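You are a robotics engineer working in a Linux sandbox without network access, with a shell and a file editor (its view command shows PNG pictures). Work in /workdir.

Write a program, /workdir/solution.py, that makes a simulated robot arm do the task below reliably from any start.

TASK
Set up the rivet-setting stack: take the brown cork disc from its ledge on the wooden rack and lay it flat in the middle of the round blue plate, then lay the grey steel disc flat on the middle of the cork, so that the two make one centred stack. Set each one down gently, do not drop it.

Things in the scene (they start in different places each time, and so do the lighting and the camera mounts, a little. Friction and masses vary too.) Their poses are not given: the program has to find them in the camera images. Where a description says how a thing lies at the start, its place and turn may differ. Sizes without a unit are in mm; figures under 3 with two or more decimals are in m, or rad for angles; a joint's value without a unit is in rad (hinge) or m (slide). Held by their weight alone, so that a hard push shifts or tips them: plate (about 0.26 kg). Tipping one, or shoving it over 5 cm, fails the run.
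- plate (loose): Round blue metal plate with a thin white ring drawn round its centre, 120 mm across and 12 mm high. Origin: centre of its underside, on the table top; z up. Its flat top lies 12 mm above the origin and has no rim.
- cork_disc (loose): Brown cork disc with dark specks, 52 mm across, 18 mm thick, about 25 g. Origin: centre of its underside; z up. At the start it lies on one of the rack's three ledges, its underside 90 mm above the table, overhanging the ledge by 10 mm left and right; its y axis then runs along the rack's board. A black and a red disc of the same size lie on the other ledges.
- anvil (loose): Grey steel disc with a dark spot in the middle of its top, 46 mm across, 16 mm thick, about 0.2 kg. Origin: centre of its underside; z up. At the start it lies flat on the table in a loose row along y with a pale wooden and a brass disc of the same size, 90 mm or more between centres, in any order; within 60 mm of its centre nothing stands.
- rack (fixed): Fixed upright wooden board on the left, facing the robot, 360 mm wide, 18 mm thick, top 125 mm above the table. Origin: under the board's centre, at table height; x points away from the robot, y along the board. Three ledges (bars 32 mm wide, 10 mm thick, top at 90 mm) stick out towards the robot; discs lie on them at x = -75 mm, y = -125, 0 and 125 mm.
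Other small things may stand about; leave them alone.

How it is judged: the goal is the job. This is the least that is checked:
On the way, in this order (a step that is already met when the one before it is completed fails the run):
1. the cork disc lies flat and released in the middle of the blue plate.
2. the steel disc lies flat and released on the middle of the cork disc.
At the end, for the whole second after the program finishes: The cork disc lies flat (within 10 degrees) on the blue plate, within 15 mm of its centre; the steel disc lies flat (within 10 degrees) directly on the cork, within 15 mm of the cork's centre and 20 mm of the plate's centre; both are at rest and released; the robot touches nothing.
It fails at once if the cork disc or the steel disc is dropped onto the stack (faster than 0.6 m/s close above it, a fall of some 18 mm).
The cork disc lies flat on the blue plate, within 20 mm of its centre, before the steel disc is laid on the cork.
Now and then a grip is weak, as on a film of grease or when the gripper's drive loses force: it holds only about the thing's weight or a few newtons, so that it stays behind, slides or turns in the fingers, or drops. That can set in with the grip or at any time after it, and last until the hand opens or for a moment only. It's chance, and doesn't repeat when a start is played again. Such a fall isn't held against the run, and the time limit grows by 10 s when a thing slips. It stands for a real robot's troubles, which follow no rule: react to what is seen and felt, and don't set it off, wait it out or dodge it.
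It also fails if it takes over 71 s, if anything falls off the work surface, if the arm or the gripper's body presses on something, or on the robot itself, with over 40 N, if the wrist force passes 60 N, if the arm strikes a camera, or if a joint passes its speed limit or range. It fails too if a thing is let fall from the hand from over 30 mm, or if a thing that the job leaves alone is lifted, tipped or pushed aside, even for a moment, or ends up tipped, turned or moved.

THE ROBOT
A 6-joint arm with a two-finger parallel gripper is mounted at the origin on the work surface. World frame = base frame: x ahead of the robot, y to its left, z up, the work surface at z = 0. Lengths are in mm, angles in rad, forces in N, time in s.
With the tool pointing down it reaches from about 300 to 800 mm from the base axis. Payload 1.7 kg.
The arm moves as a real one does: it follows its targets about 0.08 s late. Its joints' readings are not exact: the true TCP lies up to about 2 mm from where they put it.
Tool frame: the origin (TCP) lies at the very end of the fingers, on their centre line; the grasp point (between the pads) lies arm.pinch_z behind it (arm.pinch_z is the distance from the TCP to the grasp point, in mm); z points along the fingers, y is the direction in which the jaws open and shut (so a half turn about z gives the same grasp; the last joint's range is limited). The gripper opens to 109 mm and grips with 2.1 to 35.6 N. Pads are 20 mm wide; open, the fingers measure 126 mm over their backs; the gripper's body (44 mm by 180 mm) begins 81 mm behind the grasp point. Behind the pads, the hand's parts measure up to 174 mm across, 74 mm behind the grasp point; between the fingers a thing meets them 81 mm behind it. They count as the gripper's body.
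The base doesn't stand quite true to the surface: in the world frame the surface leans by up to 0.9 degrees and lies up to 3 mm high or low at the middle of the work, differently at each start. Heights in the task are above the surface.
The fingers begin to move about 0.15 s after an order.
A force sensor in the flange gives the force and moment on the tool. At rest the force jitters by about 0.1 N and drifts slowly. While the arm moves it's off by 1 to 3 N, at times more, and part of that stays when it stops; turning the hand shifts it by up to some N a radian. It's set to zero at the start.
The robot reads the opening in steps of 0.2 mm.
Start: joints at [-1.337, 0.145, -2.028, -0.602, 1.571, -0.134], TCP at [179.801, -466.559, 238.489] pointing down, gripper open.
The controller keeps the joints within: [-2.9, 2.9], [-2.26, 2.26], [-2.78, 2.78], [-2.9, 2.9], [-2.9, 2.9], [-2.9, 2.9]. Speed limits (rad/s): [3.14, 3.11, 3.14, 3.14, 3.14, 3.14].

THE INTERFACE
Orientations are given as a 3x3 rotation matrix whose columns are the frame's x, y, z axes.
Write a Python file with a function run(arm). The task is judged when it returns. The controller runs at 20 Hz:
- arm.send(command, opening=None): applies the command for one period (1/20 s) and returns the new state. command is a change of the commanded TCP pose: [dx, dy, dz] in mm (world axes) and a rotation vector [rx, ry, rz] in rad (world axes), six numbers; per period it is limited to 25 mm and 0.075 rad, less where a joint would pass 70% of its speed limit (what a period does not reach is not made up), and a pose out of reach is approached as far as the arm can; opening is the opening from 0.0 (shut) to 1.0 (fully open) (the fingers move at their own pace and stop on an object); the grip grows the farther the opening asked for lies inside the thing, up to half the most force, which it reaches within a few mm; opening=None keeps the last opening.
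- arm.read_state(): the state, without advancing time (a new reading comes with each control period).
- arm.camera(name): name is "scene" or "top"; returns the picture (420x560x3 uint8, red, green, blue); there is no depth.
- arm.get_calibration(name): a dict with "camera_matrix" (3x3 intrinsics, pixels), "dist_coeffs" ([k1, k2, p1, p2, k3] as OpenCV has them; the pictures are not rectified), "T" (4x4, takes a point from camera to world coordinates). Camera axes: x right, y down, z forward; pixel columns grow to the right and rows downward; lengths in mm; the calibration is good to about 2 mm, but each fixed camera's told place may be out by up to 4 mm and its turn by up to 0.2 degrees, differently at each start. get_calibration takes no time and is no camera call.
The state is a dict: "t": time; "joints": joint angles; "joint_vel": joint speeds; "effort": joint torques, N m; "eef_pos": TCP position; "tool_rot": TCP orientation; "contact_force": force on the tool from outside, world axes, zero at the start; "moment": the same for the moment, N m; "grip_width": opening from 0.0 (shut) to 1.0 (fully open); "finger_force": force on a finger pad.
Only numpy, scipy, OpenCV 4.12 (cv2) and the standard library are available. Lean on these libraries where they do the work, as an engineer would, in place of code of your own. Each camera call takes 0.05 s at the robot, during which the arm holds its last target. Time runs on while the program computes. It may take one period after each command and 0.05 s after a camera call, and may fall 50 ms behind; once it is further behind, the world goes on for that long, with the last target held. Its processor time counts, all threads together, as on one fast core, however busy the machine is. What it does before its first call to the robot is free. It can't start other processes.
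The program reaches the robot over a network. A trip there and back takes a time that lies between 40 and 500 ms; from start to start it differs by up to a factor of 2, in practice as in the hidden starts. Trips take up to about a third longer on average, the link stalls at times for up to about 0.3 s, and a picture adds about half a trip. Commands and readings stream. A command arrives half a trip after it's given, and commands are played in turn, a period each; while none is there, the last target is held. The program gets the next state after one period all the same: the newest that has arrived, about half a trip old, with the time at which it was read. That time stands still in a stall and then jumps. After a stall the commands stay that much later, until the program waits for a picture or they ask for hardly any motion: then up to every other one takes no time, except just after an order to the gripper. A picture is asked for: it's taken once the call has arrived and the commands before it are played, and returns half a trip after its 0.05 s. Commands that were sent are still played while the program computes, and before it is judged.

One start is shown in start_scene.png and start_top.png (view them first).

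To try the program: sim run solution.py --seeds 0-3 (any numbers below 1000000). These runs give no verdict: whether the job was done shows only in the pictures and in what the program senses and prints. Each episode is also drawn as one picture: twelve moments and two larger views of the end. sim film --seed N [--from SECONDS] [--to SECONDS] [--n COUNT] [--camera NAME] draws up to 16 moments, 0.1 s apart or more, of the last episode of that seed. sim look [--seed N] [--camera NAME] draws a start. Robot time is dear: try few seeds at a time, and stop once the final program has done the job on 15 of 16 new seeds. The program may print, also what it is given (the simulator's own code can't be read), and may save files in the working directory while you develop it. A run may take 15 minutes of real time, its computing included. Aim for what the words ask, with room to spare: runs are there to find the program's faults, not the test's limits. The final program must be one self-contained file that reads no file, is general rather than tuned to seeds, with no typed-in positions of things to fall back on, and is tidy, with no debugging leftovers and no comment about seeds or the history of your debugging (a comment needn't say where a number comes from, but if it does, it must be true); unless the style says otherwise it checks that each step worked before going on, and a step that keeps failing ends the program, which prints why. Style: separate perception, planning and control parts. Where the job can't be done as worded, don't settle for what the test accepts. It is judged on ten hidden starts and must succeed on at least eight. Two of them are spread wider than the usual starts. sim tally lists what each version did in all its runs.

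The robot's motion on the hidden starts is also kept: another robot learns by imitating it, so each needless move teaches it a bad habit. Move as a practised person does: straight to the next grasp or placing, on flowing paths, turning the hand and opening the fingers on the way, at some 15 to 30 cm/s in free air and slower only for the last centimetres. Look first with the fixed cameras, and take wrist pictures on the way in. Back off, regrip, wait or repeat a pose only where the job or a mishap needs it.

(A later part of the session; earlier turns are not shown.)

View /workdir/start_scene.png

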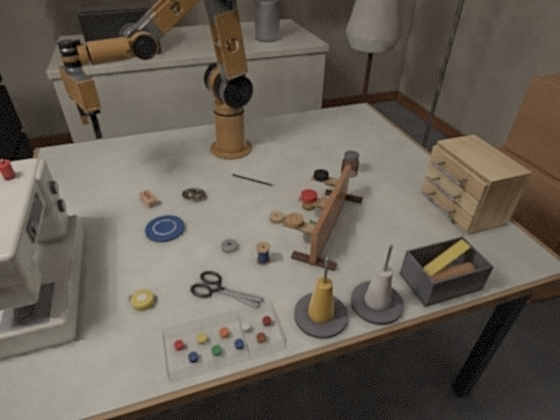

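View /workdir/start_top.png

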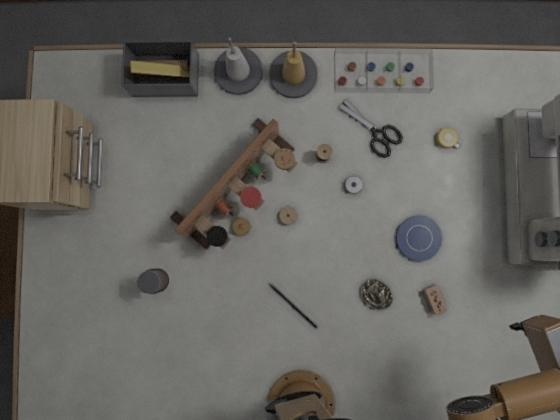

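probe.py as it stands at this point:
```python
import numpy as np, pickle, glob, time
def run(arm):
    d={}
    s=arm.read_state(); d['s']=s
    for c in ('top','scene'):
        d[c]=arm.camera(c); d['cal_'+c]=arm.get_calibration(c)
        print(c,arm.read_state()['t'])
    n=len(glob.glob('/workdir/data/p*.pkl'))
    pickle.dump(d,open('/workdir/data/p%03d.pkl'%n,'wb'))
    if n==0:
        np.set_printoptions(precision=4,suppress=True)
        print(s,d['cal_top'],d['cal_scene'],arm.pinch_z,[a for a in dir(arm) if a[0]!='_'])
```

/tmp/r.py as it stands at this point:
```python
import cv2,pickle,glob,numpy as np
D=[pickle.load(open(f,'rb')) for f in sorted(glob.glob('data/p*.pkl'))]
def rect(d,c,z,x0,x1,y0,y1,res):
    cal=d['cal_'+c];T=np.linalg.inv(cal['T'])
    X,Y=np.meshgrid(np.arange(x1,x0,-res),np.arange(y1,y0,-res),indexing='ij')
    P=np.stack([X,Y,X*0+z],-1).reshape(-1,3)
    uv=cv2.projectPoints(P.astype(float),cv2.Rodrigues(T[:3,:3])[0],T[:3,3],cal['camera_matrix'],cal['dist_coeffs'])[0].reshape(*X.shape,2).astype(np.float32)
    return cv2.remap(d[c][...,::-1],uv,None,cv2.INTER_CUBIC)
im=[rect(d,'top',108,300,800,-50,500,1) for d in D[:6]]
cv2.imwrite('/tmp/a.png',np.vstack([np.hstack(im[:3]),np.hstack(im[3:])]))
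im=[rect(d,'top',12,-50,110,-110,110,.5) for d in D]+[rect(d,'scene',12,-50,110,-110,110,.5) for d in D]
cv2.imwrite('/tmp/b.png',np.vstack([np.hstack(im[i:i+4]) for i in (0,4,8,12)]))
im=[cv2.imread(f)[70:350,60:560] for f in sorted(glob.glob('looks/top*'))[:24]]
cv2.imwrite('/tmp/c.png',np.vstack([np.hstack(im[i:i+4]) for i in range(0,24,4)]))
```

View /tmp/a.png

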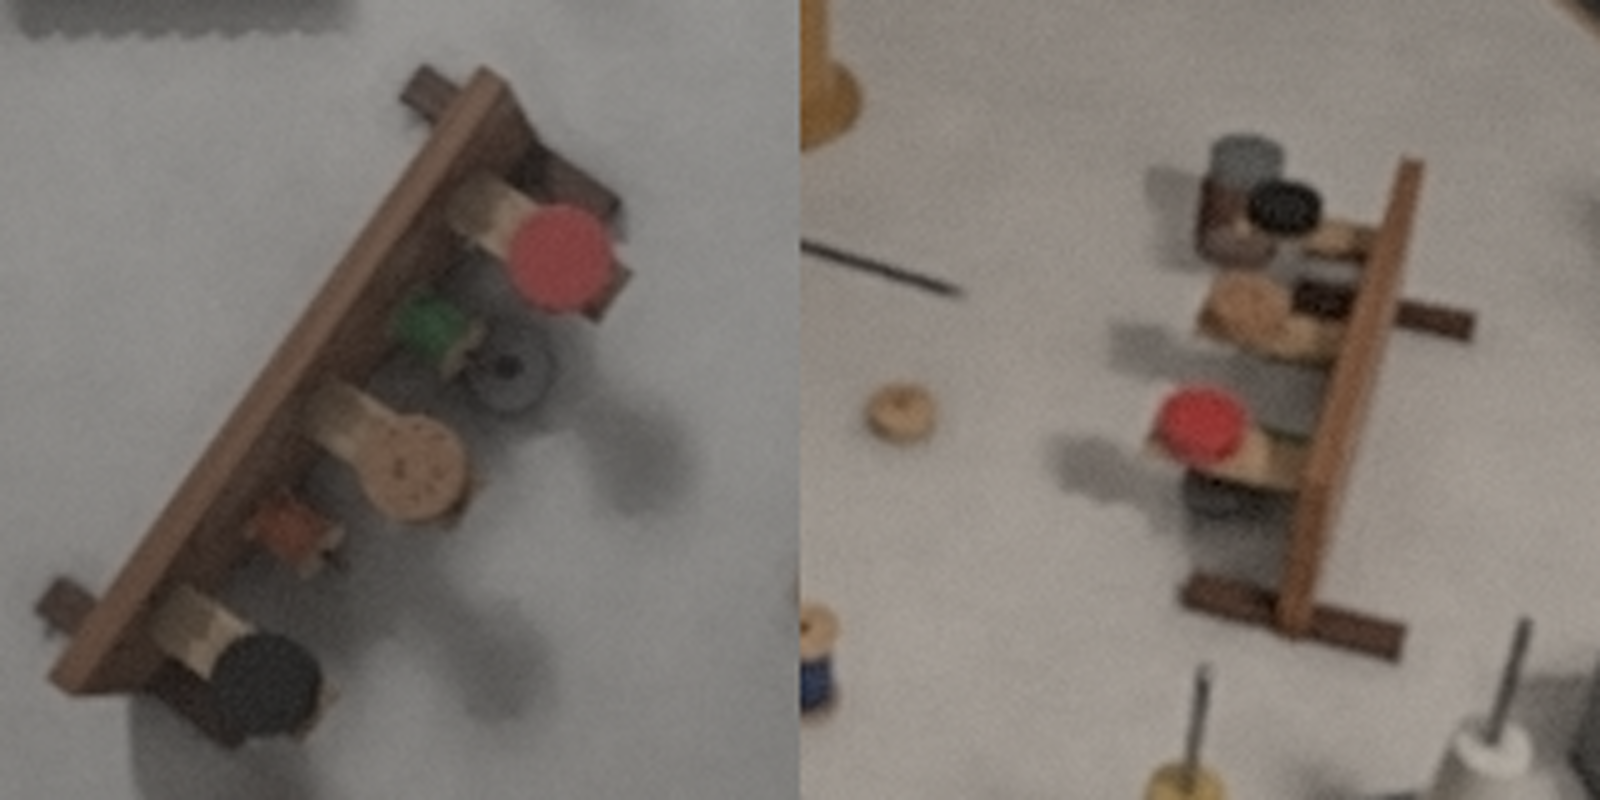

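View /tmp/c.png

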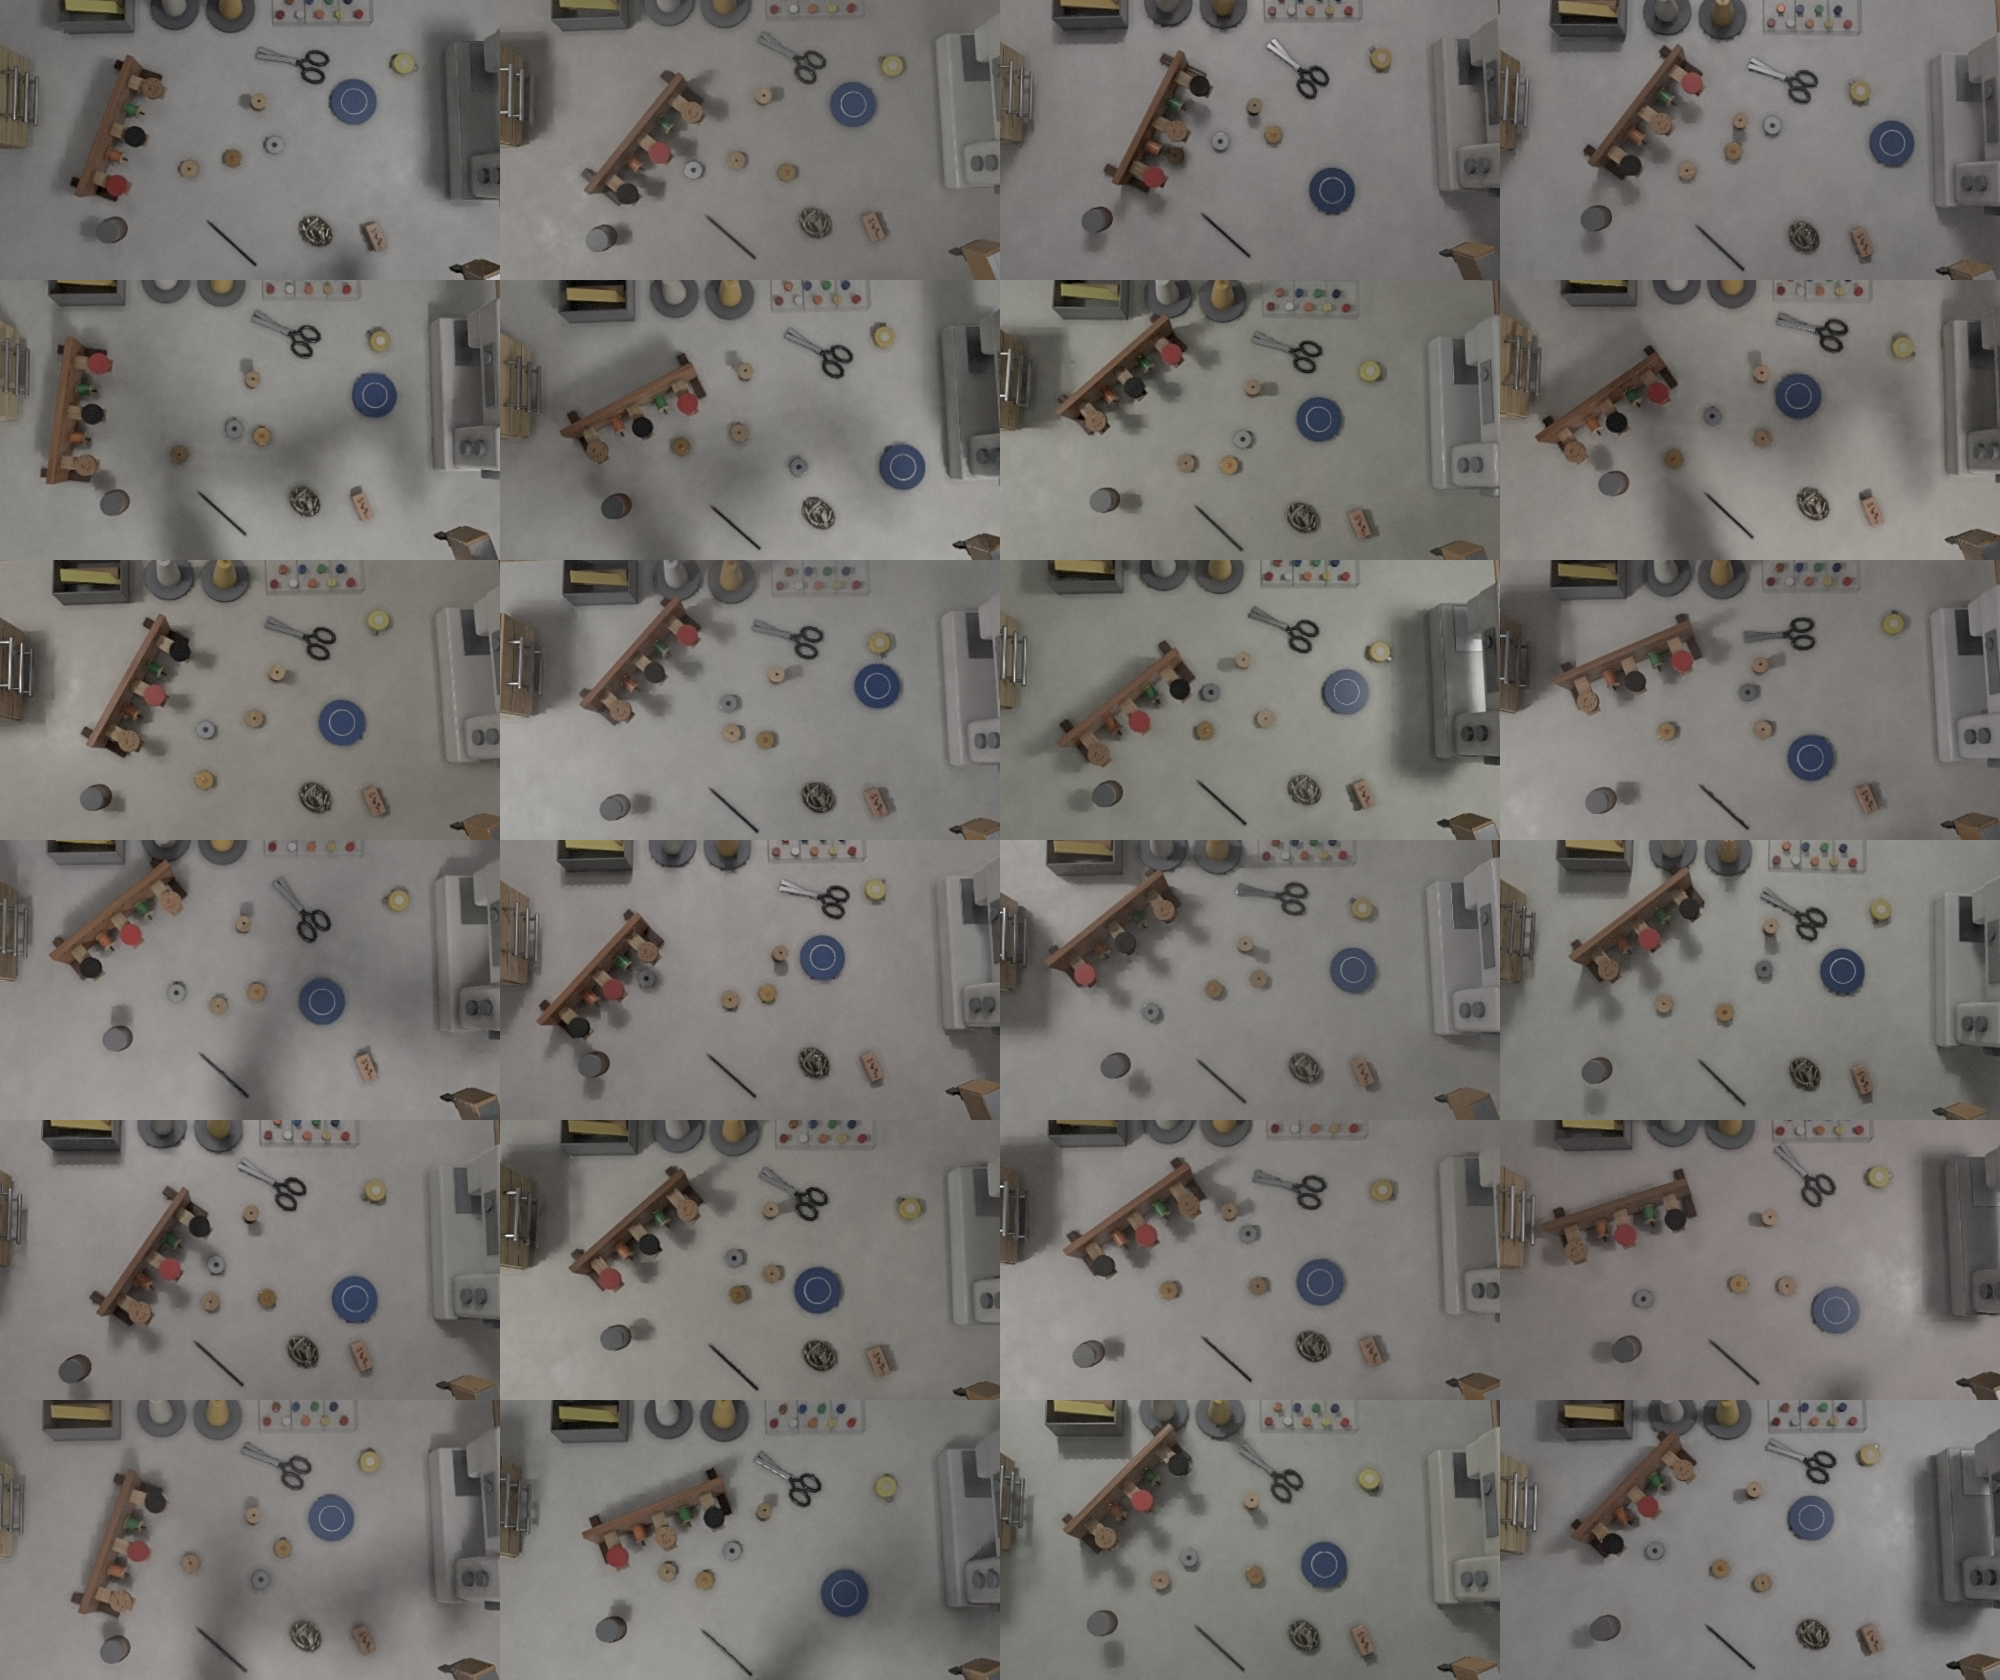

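```bash
cd /workdir; mkdir -p parts; cat > parts/0_head.py <<'E'
"""Rivet-setting stack: the cork disc goes on the blue plate, the steel disc on the cork.

Lengths are in mm, angles in rad, forces in N, times in s. The file has four parts:
perception (pictures -> places), planning (places -> hand poses and paths),
control (paths -> arm commands) and the job that ties them together.
"""
from dataclasses import dataclass
from itertools import permutations, product

import cv2
import numpy as np
from scipy import ndimage
from scipy.interpolate import BSpline
from scipy.spatial.transform import Rotation


@dataclass(frozen=True)
class Disc:
    name: str
    radius: float
    height: float


PLATE = Disc("plate", 60.0, 12.0)
CORK = Disc("cork disc", 26.0, 18.0)
STEEL = Disc("steel disc", 23.0, 16.0)
BASE_FLANGE = Disc("robot's foot", 83.0, 14.0)

LEDGE_TOP = 90.0
BOARD_TOP = 125.0
SLOT_X = -75.0
SLOT_YS = (-125.0, 0.0, 125.0)


class JobError(Exception):
    """A step cannot be done; the message says why."""


def direction(angle):
    """Horizontal unit vector(s) at the given angle(s) from the x axis."""
    return np.stack([np.cos(angle), np.sin(angle), np.zeros_like(angle)], axis=-1)


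def lifted(point, height):
    return point + np.array([0.0, 0.0, height])


def gap(a, b):
    """Horizontal distance between two places."""
    return float(np.hypot(a[0] - b[0], a[1] - b[1]))


@dataclass(frozen=True)
class Rack:
    origin: np.ndarray
    yaw: float

    def to_world(self, points):
        return Rotation.from_euler("z", self.yaw).apply(points) + self.origin

    def to_local(self, points):
        return (points - self.origin) @ Rotation.from_euler("z", self.yaw).as_matrix()


E
cat > parts/1_perc.py <<'E'
# --------------------------------------------------------------------------------------
# Perception. A disc's place is the centre of its underside.
# --------------------------------------------------------------------------------------

LIGHT, WARM, RED = range(3)
PLAN_CORNER = np.array([100.0, -650.0])
PLAN_STEP = 2.5
PLAN_SIZE = (320, 520)
RAYS = direction(np.linspace(0, 2 * np.pi, 48, endpoint=False))


class View:
    """An undistorted picture, as brightness and two hues relative to the table's colour."""

    def __init__(self, image, calibration, shift=(0.0, 0.0, 0.0)):
        intrinsics = np.asarray(calibration["camera_matrix"], float)
        self.intrinsics = intrinsics
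        self.pose = np.array(calibration["T"], float)
        self.move(shift)
        rgb = cv2.undistort(image, intrinsics, np.asarray(calibration["dist_coeffs"], float))
        rgb = cv2.GaussianBlur(rgb.astype(np.float32), (0, 0), 0.5)
        table = np.median(self._warp(rgb, 0.0)[::6, ::6].reshape(-1, 3), axis=0)
        r, g, b = cv2.split(rgb / table)
        total = r + g + b + 0.15
        self.features = cv2.merge([total / 3.15, (r - b) / total, (r - 2 * g + b) / total])

    def move(self, shift):
        self.pose[:3, 3] += shift
        self.eye = self.pose[:3, 3]
        self.matrix = self.intrinsics @ np.linalg.inv(self.pose)[:3]

    def _warp(self, image, z):
        plane = np.array([[PLAN_STEP, 0, PLAN_CORNER[0]], [0, PLAN_STEP, PLAN_CORNER[1]],
                          [0, 0, z], [0, 0, 1]])
        return cv2.warpPerspective(image, self.matrix @ plane, PLAN_SIZE,
                                   flags=cv2.INTER_LINEAR | cv2.WARP_INVERSE_MAP)

    def plan(self, z):
        """The work area as a metric map of the plane at height z."""
        return self._warp(self.features, z)

    def sample(self, points, image=None):
        """Values of the picture where the world points (..., 3) appear."""
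        image = self.features if image is None else image
        rays = points @ self.matrix[:, :3].T + self.matrix[:, 3]
        pixels = (rays[..., :2] / rays[..., 2:]).astype(np.float32)
        values = cv2.remap(image, pixels.reshape(-1, points.shape[-2], 2), None, cv2.INTER_LINEAR)
        return values.reshape(points.shape[:-1] + image.shape[2:])

    def along_ray(self, point, z):
        """The point at height z that appears in the same pixel as the given one."""
        return self.eye + (point - self.eye) * (z - self.eye[2]) / (point[2] - self.eye[2])


def ring_mean(plan, inner, outer):
    """Mean of a plan over a ring round each cell."""
    cells = np.arange(-int(outer / PLAN_STEP), int(outer / PLAN_STEP) + 1) * PLAN_STEP
    radius = np.hypot(*np.meshgrid(cells, cells))
    kernel = ((radius >= inner) & (radius <= outer)).astype(np.float32)
    return cv2.filter2D(plan, -1, kernel / kernel.sum())


def peaks(score, z, count):
    """World points of the highest local maxima of a score over the plan."""
    rows, cols = np.nonzero(score == cv2.dilate(score, np.ones((9, 9), np.uint8)))
    best = np.argsort(-score[rows, cols])[:count]
    xy = np.column_stack([cols[best], rows[best]]) * PLAN_STEP + PLAN_CORNER
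    return np.column_stack([xy, np.full(len(xy), z)])


def best_shift(score, place, reach):
    """Coarse-to-fine horizontal search for the place with the highest score."""
    for span in (reach, reach / 5, reach / 20):
        steps = np.linspace(-span, span, 11)
        places = place + np.array(list(product(steps, steps, [0.0])))
        scores = score(places)
        place = places[np.argmax(scores)]
    return place, float(scores.max())


def fit_outline(view, disc, guess, channel, contrast, reach=8.0, rays=RAYS):
    """Fit a flat disc's silhouette, which is about `contrast` above its background.

    Returns the place and a support that is near 1 if the edge shows all round.
    """
    far_side = rays @ (view.eye - guess) < 0
    rim_height = np.outer(far_side, [0.0, 0.0, disc.height])
    inside = rays * (disc.radius - 2.5) + rim_height
    outside = rays * (disc.radius + 2.5) + rim_height

    def support(places):
        step = view.sample(places[:, None] + inside) - view.sample(places[:, None] + outside)
        return np.tanh(step[..., channel] / contrast).mean(axis=1)

    return best_shift(support, guess, reach)


def face(view, disc, place):
    """Median features of a disc's top."""
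    points = lifted(place, disc.height) + RAYS * disc.radius * np.array([0.5, 0.7])[:, None, None]
    return np.median(view.sample(points).reshape(-1, 3), axis=0)


def camera_shift(view):
    """Correction to the top camera's told place that puts the robot's foot at the origin."""
    front = direction(np.radians(np.linspace(-70, 60, 48)))
    place, support = fit_outline(view, BASE_FLANGE, np.zeros(3), WARM, 0.12, 12.0, front)
    return -place if support > 0.4 else np.zeros(3)


def find_plate(view):
    blue = np.clip(-view.plan(PLATE.height)[..., WARM], 0, 0.15)
    score = ring_mean(blue, 0, 56) - ring_mean(blue, 64, 74)
    place, support = fit_outline(view, PLATE, peaks(score, 0.0, 1)[0], WARM, -0.1)
    if support < 0.3:
        raise JobError("the blue plate is not to be seen")
    return place


def find_rack(view):
    """The rack and the cork disc's place, found by turning the rack about its red disc."""
    top = LEDGE_TOP + CORK.height
    red = ring_mean(view.plan(top)[..., RED], 0, 22)
    red, support = fit_outline(view, CORK, peaks(red, LEDGE_TOP, 1)[0], RED, 0.15)
    if support < 0.3:
        raise JobError("the rack's red disc is not to be seen")

    yaws = np.radians(np.arange(0.0, 360.0))
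    ahead, along = direction(yaws)[:, None], direction(yaws + np.pi / 2)[:, None]
    patch = lifted(RAYS[::4] * 18, CORK.height)
    board = np.linspace(-170, 170, 18)[:, None]
    fits = []
    for red_y, cork_y, black_y in permutations(SLOT_YS):
        middle = red - along * red_y
        wood = view.sample(lifted(middle - ahead * SLOT_X + along * board, BOARD_TOP - LEDGE_TOP))
        cork = view.sample(middle + along * cork_y + patch)
        black = view.sample(middle + along * black_y + patch)
        score = (np.clip(wood[..., WARM] / 0.12, 0, 1).mean(axis=1)
                 + np.clip(cork[..., WARM] / 0.12, 0, 1).mean(axis=1)
                 + np.clip((1 - black[..., LIGHT]) / 0.6, 0, 1).mean(axis=1)) / 3
        i = np.argmax(score)
        fits.append((score[i], i, red_y, cork_y, black_y))
    score, i, red_y, cork_y, black_y = max(fits)
    if score < 0.75:
        raise JobError("the rack is not to be seen")

    cork, _ = fit_outline(view, CORK, red + along[i, 0] * (cork_y - red_y), WARM, 0.1)
    black, _ = fit_outline(view, CORK, red + along[i, 0] * (black_y - red_y), LIGHT, -0.3)
    row, middle = np.polyfit([red_y, cork_y, black_y], [red, cork, black], 1)
    yaw = float(np.arctan2(-row[0], row[1]))
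    return Rack(lifted(middle - direction(yaw) * SLOT_X, -LEDGE_TOP), yaw), cork


def fit_spot(view, guess, reach):
    """Fit the dark spot on the steel disc's top; returns the disc's place and the spot's depth."""
    def depth(places):
        tops = lifted(places, STEEL.height)[:, None]
        spot = view.sample(tops + RAYS[::4] * 3.5)[..., LIGHT]
        around = view.sample(tops + RAYS[::4] * 10.0)[..., LIGHT]
        return (1 - spot / (around + 0.02)).mean(axis=1)

    return best_shift(depth, guess, reach)


def steel_likeness(view, place):
    """Near 1 for a dark spot amid an even, colourless face that ends in a round rim."""
    radii = np.array([2.5, 11.0, 15.0, 19.0, 21.5, 24.0, 26.5, 29.0])
    rings = view.sample(lifted(place, STEEL.height) + RAYS * radii[:, None, None])
    light = rings[..., LIGHT] / (np.median(rings[1:4, :, LIGHT]) + 0.02)
    depth = np.percentile(light[1:3].min(axis=0), 25) - light[0].mean()
    roughness = np.percentile(np.abs(light[1:4] - 1), 70)
    hue = np.abs(np.median(rings[1:4, :, WARM]))
    rim = np.percentile(np.ptp(light[3:], axis=0), 35)
    return float(np.clip(depth / 0.25, 0, 1) * np.clip(rim / 0.08, 0, 1)
                 * np.exp(-(roughness / 0.2) ** 2 - (hue / 0.08) ** 2))


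def find_steel(view):
    """The steel disc's place, taken to be at table height, or None."""
    light = view.plan(STEEL.height)[..., LIGHT]
    around = ring_mean(light, 9, 19)
    spread = np.sqrt(np.maximum(ring_mean(light * light, 9, 19) - around * around, 0))
    score = (around - ring_mean(light, 0, 4) - spread) / (around + 0.05)
    places = [fit_spot(view, guess, 3.0)[0] for guess in peaks(score, 0.0, 12)]
    likeness = [steel_likeness(view, place) for place in places]
    return places[int(np.argmax(likeness))] if max(likeness) > 0.3 else None


E
cat > offline.py <<'E'
import cv2,pickle,glob,numpy as np,time,sys,types
np.set_printoptions(precision=1,suppress=True,linewidth=200)
def load(parts):
    m=types.ModuleType('m'); sys.modules['m']=m
    exec(compile(''.join(open(f).read() for f in sorted(glob.glob('parts/*.py'))[:parts]),'parts','exec'),m.__dict__); return m
D=[pickle.load(open(f,'rb')) for f in sorted(glob.glob('data/p*.pkl'))]
nom=dict(D[0]['cal_top']); 
L=[(f[-7:-4],cv2.imread(f)[...,::-1].copy(),nom) for f in sorted(glob.glob('looks/top*'))]
ALL=[('p%d'%i,d['top'],d['cal_top']) for i,d in enumerate(D)]+L
E
cat > t1.py <<'E'
from offline import *
m=load(2)
tiles=[]
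for n,im,cal in ALL:
    t=time.process_time()
    v=m.View(im,cal); p=m.find_plate(v); rack,c=m.find_rack(v); s=m.find_steel(v); t=time.process_time()-t
    light=v.plan(16)[...,0];ar=m.ring_mean(light,9,19);sp=np.sqrt(np.maximum(m.ring_mean(light*light,9,19)-ar*ar,0));sc=(ar-m.ring_mean(light,0,4)-sp)/(ar+.05)
    lk=[m.steel_likeness(v,m.fit_spot(v,g,3.)[0]) for g in m.peaks(sc,0.,12)]
    print(n,'%.2f'%t,p[:2],'%.2f'%m.fit_outline(v,m.PLATE,p,1,-.1)[1],'yaw %.0f'%np.degrees(rack.yaw),rack.to_local(c)[:2],'%.2f'%m.fit_outline(v,m.CORK,c,1,.1)[1],s if s is None else (s[:2],rack.to_local(s)[:2]),np.argmax(lk),'%.2f %.2f'%tuple(sorted(lk)[::-1][:2]),m.face(v,m.CORK,c)*100)
    g=np.stack([*np.meshgrid(np.arange(-45,45,.75),np.arange(-45,45,.75)),np.zeros((120,120))],-1)
    u=cv2.undistort(im,cal['camera_matrix'],cal['dist_coeffs'])[...,::-1].copy()
    a=v.sample(g+c+[0,0,18],u);cv2.circle(a,(60,60),35,(0,255,0),1)
    b=v.sample(g+(s if s is not None else 0)+[0,0,16],u);cv2.circle(b,(60,60),31,(0,255,0),1)
    tiles.append(np.hstack([a,b]))
cv2.imwrite('/tmp/a.png',np.vstack([np.hstack(tiles[i:i+7]) for i in range(0,56,7)]))
front=m.direction(np.radians(np.linspace(-70,60,48)))
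for d in D:
    v=m.View(d['top'],d['cal_top'])
    print([(r,)+tuple(np.round(np.r_[(q:=m.fit_outline(v,m.Disc('',r,14),np.zeros(3),1,.12,12.,front))[0][:2],q[1]*100],1).tolist()) for r in (81,82,83,84,85,86)])
E
python3 t1.py
```

View /tmp/a.png

```text
p0 0.08 [ 522.3 -146.4] 0.52 yaw 59 [ -75.5 -122.4] 0.30 (array([523.5,  86.7]), array([-201.8, -131.4])) 0 0.93 0.36 [79.7 13.2  1.2]
p1 0.08 [ 457.3 -248.7] 0.61 yaw 46 [ -75.4 -122.3] 0.29 (array([450.5,  45. ]), array([-183.8,  -41.3])) 0 0.94 0.37 [74.4 11.6  2.3]
p2 0.07 [ 377.9 -418.9] 0.53 yaw 39 [-76.9   1.7] 0.35 (array([467.6, 135.2]), array([-144.7,   -6.2])) 0 0.75 0.43 [75.9 12.9  1.3]
p3 0.07 [ 526.3 -355.5] 0.57 yaw 23 [-74.6 126.3] 0.37 (array([426.,  34.]), array([-286.2, -115.1])) 0 0.90 0.32 [77.  10.8  1.7]
p4 0.07 [ 560.6 -342.5] 0.54 yaw 45 [-76.3  -0.6] 0.41 (array([502. , -60.5]), array([-228.2, -112.3])) 0 0.90 0.53 [61.5 12.1  0.2]
p5 0.07 [ 589.8 -315.4] 0.60 yaw 23 [ -75.  -123.7] 0.33 (array([519.2,  57. ]), array([-134.7, -220.5])) 0 0.90 0.29 [78.7 12.5  1.1]
p6 0.08 [ 482.6 -321.1] 0.36 yaw 41 [-75.1   0.8] 0.32 (array([538.6, -78.1]), array([-347.7, -197.1])) 0 0.95 0.41 [72.3 11.   0. ]
p7 0.08 [ 403.3 -122.1] 0.63 yaw 39 [ -75.6 -123.4] 0.33 (array([495.6, -20.9]), array([-267.4, -139.2])) 0 0.94 0.47 [75.3 10.3  1.5]
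100 0.08 [ 580.5 -355.3] 0.38 yaw 50 [-75.6 127.1] 0.23 (array([ 476.3, -166.8]), array([-496.4, -165.4])) 0 0.95 0.51 [84.7 10.   1.2]
101 0.07 [ 652.7 -253.9] 0.61 yaw 17 [-74.6 128.5] 0.40 (array([523.2, -35.1]), array([ -99.7, -222.8])) 0 0.91 0.39 [77.7 11.6  1.4]
102 0.07 [ 417.3 -176.5] 0.39 yaw 44 [-74.9 127.2] 0.28 (array([511.9,  58.2]), array([-273. ,  -80.4])) 0 0.95 0.75 [68.8 11.4  1.1]
103 0.07 [ 415.9 -185.5] 0.63 yaw 47 [-75.7 126.4] 0.25 (array([574.2,  45.6]), array([-245.8,  -68.6])) 0 0.96 0.41 [82.  12.   2.9]
104 0.07 [ 473.2 -268.9] 0.49 yaw 69 [ -75.5 -127.1] 0.26 (array([522. , 136.6]), array([-232.9,  -57. ])) 0 0.95 0.41 [70.  12.5  1.4]
105 0.07 [ 579.  -338.8] 0.61 yaw 56 [ -74.9 -128.3] 0.35 (array([ 558.9, -185.9]), array([-476.2, -273.6])) 0 0.96 0.42 [75.9 13.   0.9]
106 0.08 [ 515.8 -323.9] 0.60 yaw 39 [-76.2  -2.3] 0.32 (array([ 490.6, -153.3]), array([-399.4, -204.4])) 0 0.86 0.44 [86.1 11.3  1.5]
107 0.08 [ 608.7 -231.2] 0.49 yaw 50 [ -75.  -128.6] 0.35 (array([489.8,  68. ]), array([-269.2,    7.1])) 0 0.91 0.38 [66.9 11.9  1.5]
108 0.08 [ 603.2 -245.6] 0.62 yaw 48 [-76.7   0.6] 0.34 (array([420.5, 116.9]), array([-143.1,  102.6])) 0 0.91 0.44 [78.6 11.4  0.3]
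109 0.08 [ 562.8 -307.1] 0.54 yaw 43 [-75.8 126.2] 0.26 (array([588.6,  35.9]), array([-227. , -118.6])) 0 0.87 0.59 [73.4 11.9  0.8]
110 0.08 [ 426.4 -351.8] 0.31 yaw 42 [-74.4 129.6] 0.33 (array([453.7,  20. ]), array([-333.6, -143.2])) 0 0.91 0.50 [69.5 13.3  1.9]
111 0.08 [ 498.  -238.6] 0.53 yaw 49 [-77.9  -0.7] 0.34 (array([493.7, 198.8]), array([-156.3,   78.3])) 0 0.91 0.34 [79.2 11.7  1.7]
112 0.08 [ 524.5 -234.5] 0.66 yaw 55 [-75.2 129. ] 0.28 (array([532.5, -55. ]), array([-362.1, -198.2])) 0 0.94 0.47 [71.3 12.2  0.3]
113 0.07 [ 433.5 -352.7] 0.47 yaw 23 [-73.7  -0.4] 0.32 (array([ 410.3, -104.7]), array([-250.6, -248.2])) 0 0.92 0.70 [81.1 11.   0.4]
114 0.07 [ 470.2 -423. ] 0.69 yaw 59 [ -75.6 -128.6] 0.27 (array([486.6,  26.3]), array([-286.1,  -51.4])) 0 0.96 0.55 [74.4 11.5  0.5]
115 0.08 [ 483.2 -182.6] 0.66 yaw 35 [ -76.  -126.5] 0.36 (array([453.4, -70. ]), array([-212.4, -172.3])) 0 0.91 0.52 [70.2 12.1  2.6]
116 0.07 [ 539.9 -274. ] 0.35 yaw 37 [-75.5 128. ] 0.37 (array([480.5, 127. ]), array([-178.4, -125.5])) 0 0.93 0.54 [86.9 11.1  1.9]
117 0.08 [ 435.8 -381. ] 0.57 yaw 55 [-74.6 130.7] 0.29 (array([411.7, -18.1]), array([-365.7,  -79.3])) 0 0.96 0.71 [61.6 12.6  0.5]
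118 0.08 [ 520.2 -241.3] 0.60 yaw 51 [-76. 124.] 0.28 (array([538.1,  40. ]), array([-233.4,  -25.4])) 0 0.92 0.43 [80.6 11.   0.1]
119 0.07 [ 533.8 -367.4] 0.59 yaw 25 [ -75.2 -126.2] 0.29 (array([493. ,   6.7]), array([-257. , -155.6])) 0 0.94 0.44 [70.9 11.7  0.3]
120 0.07 [ 551.9 -243.9] 0.50 yaw 32 [ -76.1 -123.5] 0.26 (array([484.5, -21.1]), array([-268.2, -168.7])) 0 0.95 0.42 [79.5 11.7  1.5]
121 0.08 [ 523.3 -339.6] 0.50 yaw 54 [-76.5   0.6] 0.34 (array([ 652. , -105.9]), array([-245.2, -328.5])) 1 0.44 0.38 [73.4 11.9  2.4]
122 0.08 [ 535.2 -344.4] 0.43 yaw 37 [ -75.1 -123. ] 0.25 (array([520.3,  32.3]), array([-275.9, -109.8])) 1 0.93 0.67 [85.1 10.1  1.7]
123 0.07 [ 540.4 -215.5] 0.53 yaw 30 [-75.2 123.6] 0.26 (array([459.3,  49.9]), array([-211.7,  -55.4])) 0 0.94 0.53 [80.9 11.1  1.1]
124 0.08 [ 620.8 -321.5] 0.52 yaw 68 [ -75.5 -125.3] 0.21 (array([ 508.6, -106. ]), array([-404.5, -117.1])) 0 0.95 0.31 [66.3 12.2  1.9]
125 0.08 [ 613.1 -320.7] 0.51 yaw 50 [ -75.8 -128.7] 0.26 (array([446.7, 107.4]), array([-157. ,  -15.8])) 0 0.92 0.54 [83.8 10.4  1.3]
126 0.08 [ 385.3 -255. ] 0.51 yaw 63 [-76.7  -1. ] 0.39 (array([520.6,  35.7]), array([-175.2,  -32.6])) 0 0.94 0.73 [73.2 12.5  1.7]
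127 0.08 [ 507.  -420.7] 0.46 yaw 53 [-76.2   1.4] 0.36 (array([ 559.6, -102.5]), array([-296.9, -170.7])) 0 0.94 0.63 [78.4 11.7  1.5]
128 0.08 [ 583.  -376.8] 0.56 yaw 85 [-75.7 125.2] 0.24 (array([500.6,  -0.6]), array([-424.6,    5.8])) 0 0.94 0.64 [71.5 12.3  1.7]
129 0.07 [ 391.  -441.8] 0.52 yaw 26 [-73.6 125.8] 0.34 (array([ 397. , -166.6]), array([-342.1, -307.1])) 0 0.86 0.46 [60.9 12.4  0.3]
130 0.08 [ 520.8 -224.8] 0.57 yaw 42 [-75.1 127.3] 0.32 (array([472.7, -22.2]), array([-347.4, -111.6])) 0 0.90 0.48 [83.6 10.7  2.6]
131 0.07 [ 584.5 -172.3] 0.56 yaw 34 [-73.9 124.7] 0.33 (array([534.8,  56.7]), array([-188.2, -204.7])) 0 0.88 0.54 [70.  12.4  2.7]
132 0.08 [ 458.1 -283.9] 0.66 yaw 61 [-75.8 124.2] 0.25 (array([447.3,  75.3]), array([-217.5,   17.2])) 0 0.83 0.63 [79.6 10.3  0.9]
133 0.07 [ 553.8 -383.1] 0.65 yaw 49 [-75.1 126.6] 0.26 (array([515. ,  14.5]), array([-257.1,  -64.6])) 0 0.95 0.46 [80.1 10.1  2. ]
134 0.07 [ 539.7 -298.3] 0.35 yaw 37 [-74.4 128.2] 0.28 (array([545.2,  59.3]), array([-117.9, -186.9])) 0 0.91 0.55 [67.7 10.9  1.9]
135 0.07 [ 368.1 -197.4] 0.61 yaw 22 [-74.7 126.1] 0.33 (array([543.1, -37. ]), array([-203. , -250.6])) 0 0.89 0.31 [86.5 10.4  0.7]
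136 0.07 [ 462.5 -231. ] 0.55 yaw 38 [ -76.2 -125. ] 0.27 (array([493.2, 151.2]), array([-246.3,    4.1])) 0 0.97 0.48 [82.6 12.5  1.3]
137 0.07 [ 578.5 -236.9] 0.57 yaw 46 [ -75.5 -123.1] 0.32 (array([532.4, 229.8]), array([-97.8, -73.7])) 0 0.89 0.44 [71.7 11.5  1.3]
138 0.07 [ 543.9 -317.5] 0.39 yaw 37 [ -75.  -124.3] 0.27 (array([444.5, 219.5]), array([-236.2,   62.6])) 0 0.93 0.55 [77.4 11.4  2.2]
139 0.07 [ 541. -289.] 0.54 yaw 37 [-75.5 126.9] 0.26 (array([551.4, -80.1]), array([-302. , -190.5])) 0 0.93 0.36 [70.  10.4  1.2]
140 0.08 [ 414.  -316.4] 0.63 yaw 56 [-75.6 126.5] 0.29 (array([511.7,  46.4]), array([-155.5,  -75.8])) 0 0.90 0.49 [75.7 11.8  1. ]
141 0.08 [ 439.6 -218.8] 0.66 yaw 40 [ -75.  -124.7] 0.27 (array([528.2,  -0.8]), array([-230.4, -143.1])) 0 0.91 0.43 [77.6 11.4  1.4]
142 0.08 [ 460.6 -226. ] 0.51 yaw 34 [ -75.6 -127.3] 0.28 (array([592.4, -39.1]), array([-207. , -217.9])) 0 0.91 0.29 [68.8 12.3  1.1]
143 0.08 [ 386.6 -264. ] 0.34 yaw 18 [-76.  127.8] 0.30 (array([426.7, 237.8]), array([-230. ,   19.4])) 0 0.93 0.66 [71.  10.9 -0.2]
144 0.08 [ 576.9 -260.6] 0.47 yaw 72 [-75.9 126.3] 0.24 (array([418.5, -68.4]), array([-385.2,  -26. ])) 0 0.93 0.55 [82.6 11.3  0.7]
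145 0.07 [ 377.8 -288. ] 0.61 yaw 21 [-78.8  -0.1] 0.35 (array([495.3,   5.2]), array([-159.5, -142.4])) 0 0.91 0.41 [80.4 12.   0.4]
146 0.07 [ 453.3 -236.4] 0.56 yaw 45 [-75.  130.6] 0.23 (array([479.5, 118. ]), array([-246.2,   17.6])) 0 0.92 0.45 [80.2 11.   1.8]
147 0.07 [ 578.6 -206.4] 0.41 yaw 45 [ -75.7 -128.1] 0.25 (array([499.3, 207.5]), array([-147.8,   72.5])) 0 0.95 0.44 [75.7 12.6  1.4]
[(81, 0.2, 5.8, 51.6), (82, -1.3, 5.9, 51.9), (83, -2.2, 6.4, 52.2), (84, -3.5, 6.4, 52.4), (85, -4.7, 6.6, 52.3), (86, -5.8, 6.4, 52.1)]
[(81, 4.7, -3.1, 41.4), (82, 3.5, -3.6, 41.6), (83, 2.4, -3.1, 41.7), (84, 1.4, -3.0, 41.9), (85, 0.2, -2.9, 41.9), (86, -0.8, -2.8, 41.9)]
[(81, 8.3, -2.3, 49.6), (82, 7.3, -2.0, 49.9), (83, 6.0, -1.7, 50.1), (84, 4.9, -1.8, 50.2), (85, 3.8, -1.3, 50.3), (86, 2.8, -1.0, 50.4)]
[(81, 7.7, 1.1, 47.0), (82, 6.6, 1.0, 47.4), (83, 5.4, 1.3, 47.6), (84, 4.3, 1.8, 47.8), (85, 2.9, 1.8, 47.9), (86, 1.9, 1.9, 47.9)]
[(81, -0.2, 0.8, 48.4), (82, -1.7, 1.0, 48.6), (83, -2.9, 0.8, 48.7), (84, -3.8, 0.8, 48.6), (85, -5.3, 1.3, 48.5), (86, -6.4, 1.3, 48.3)]
[(81, 4.3, 0.1, 49.8), (82, 3.1, 0.2, 50.0), (83, 2.0, 0.5, 50.1), (84, 0.8, 0.6, 50.0), (85, -0.4, 0.7, 50.0), (86, -1.7, 0.8, 50.0)]
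[(81, 0.2, -3.6, 44.7), (82, -0.8, -3.6, 44.8), (83, -1.8, -3.5, 44.8), (84, -3.2, -3.6, 44.8), (85, -4.6, -3.4, 44.6), (86, -5.5, -3.0, 44.3)]
[(81, 2.9, -3.0, 46.2), (82, 1.9, -2.5, 46.7), (83, 0.5, -2.2, 47.2), (84, -0.7, -2.2, 47.6), (85, -2.0, -2.4, 47.9), (86, -3.4, -2.3, 48.1)]
```

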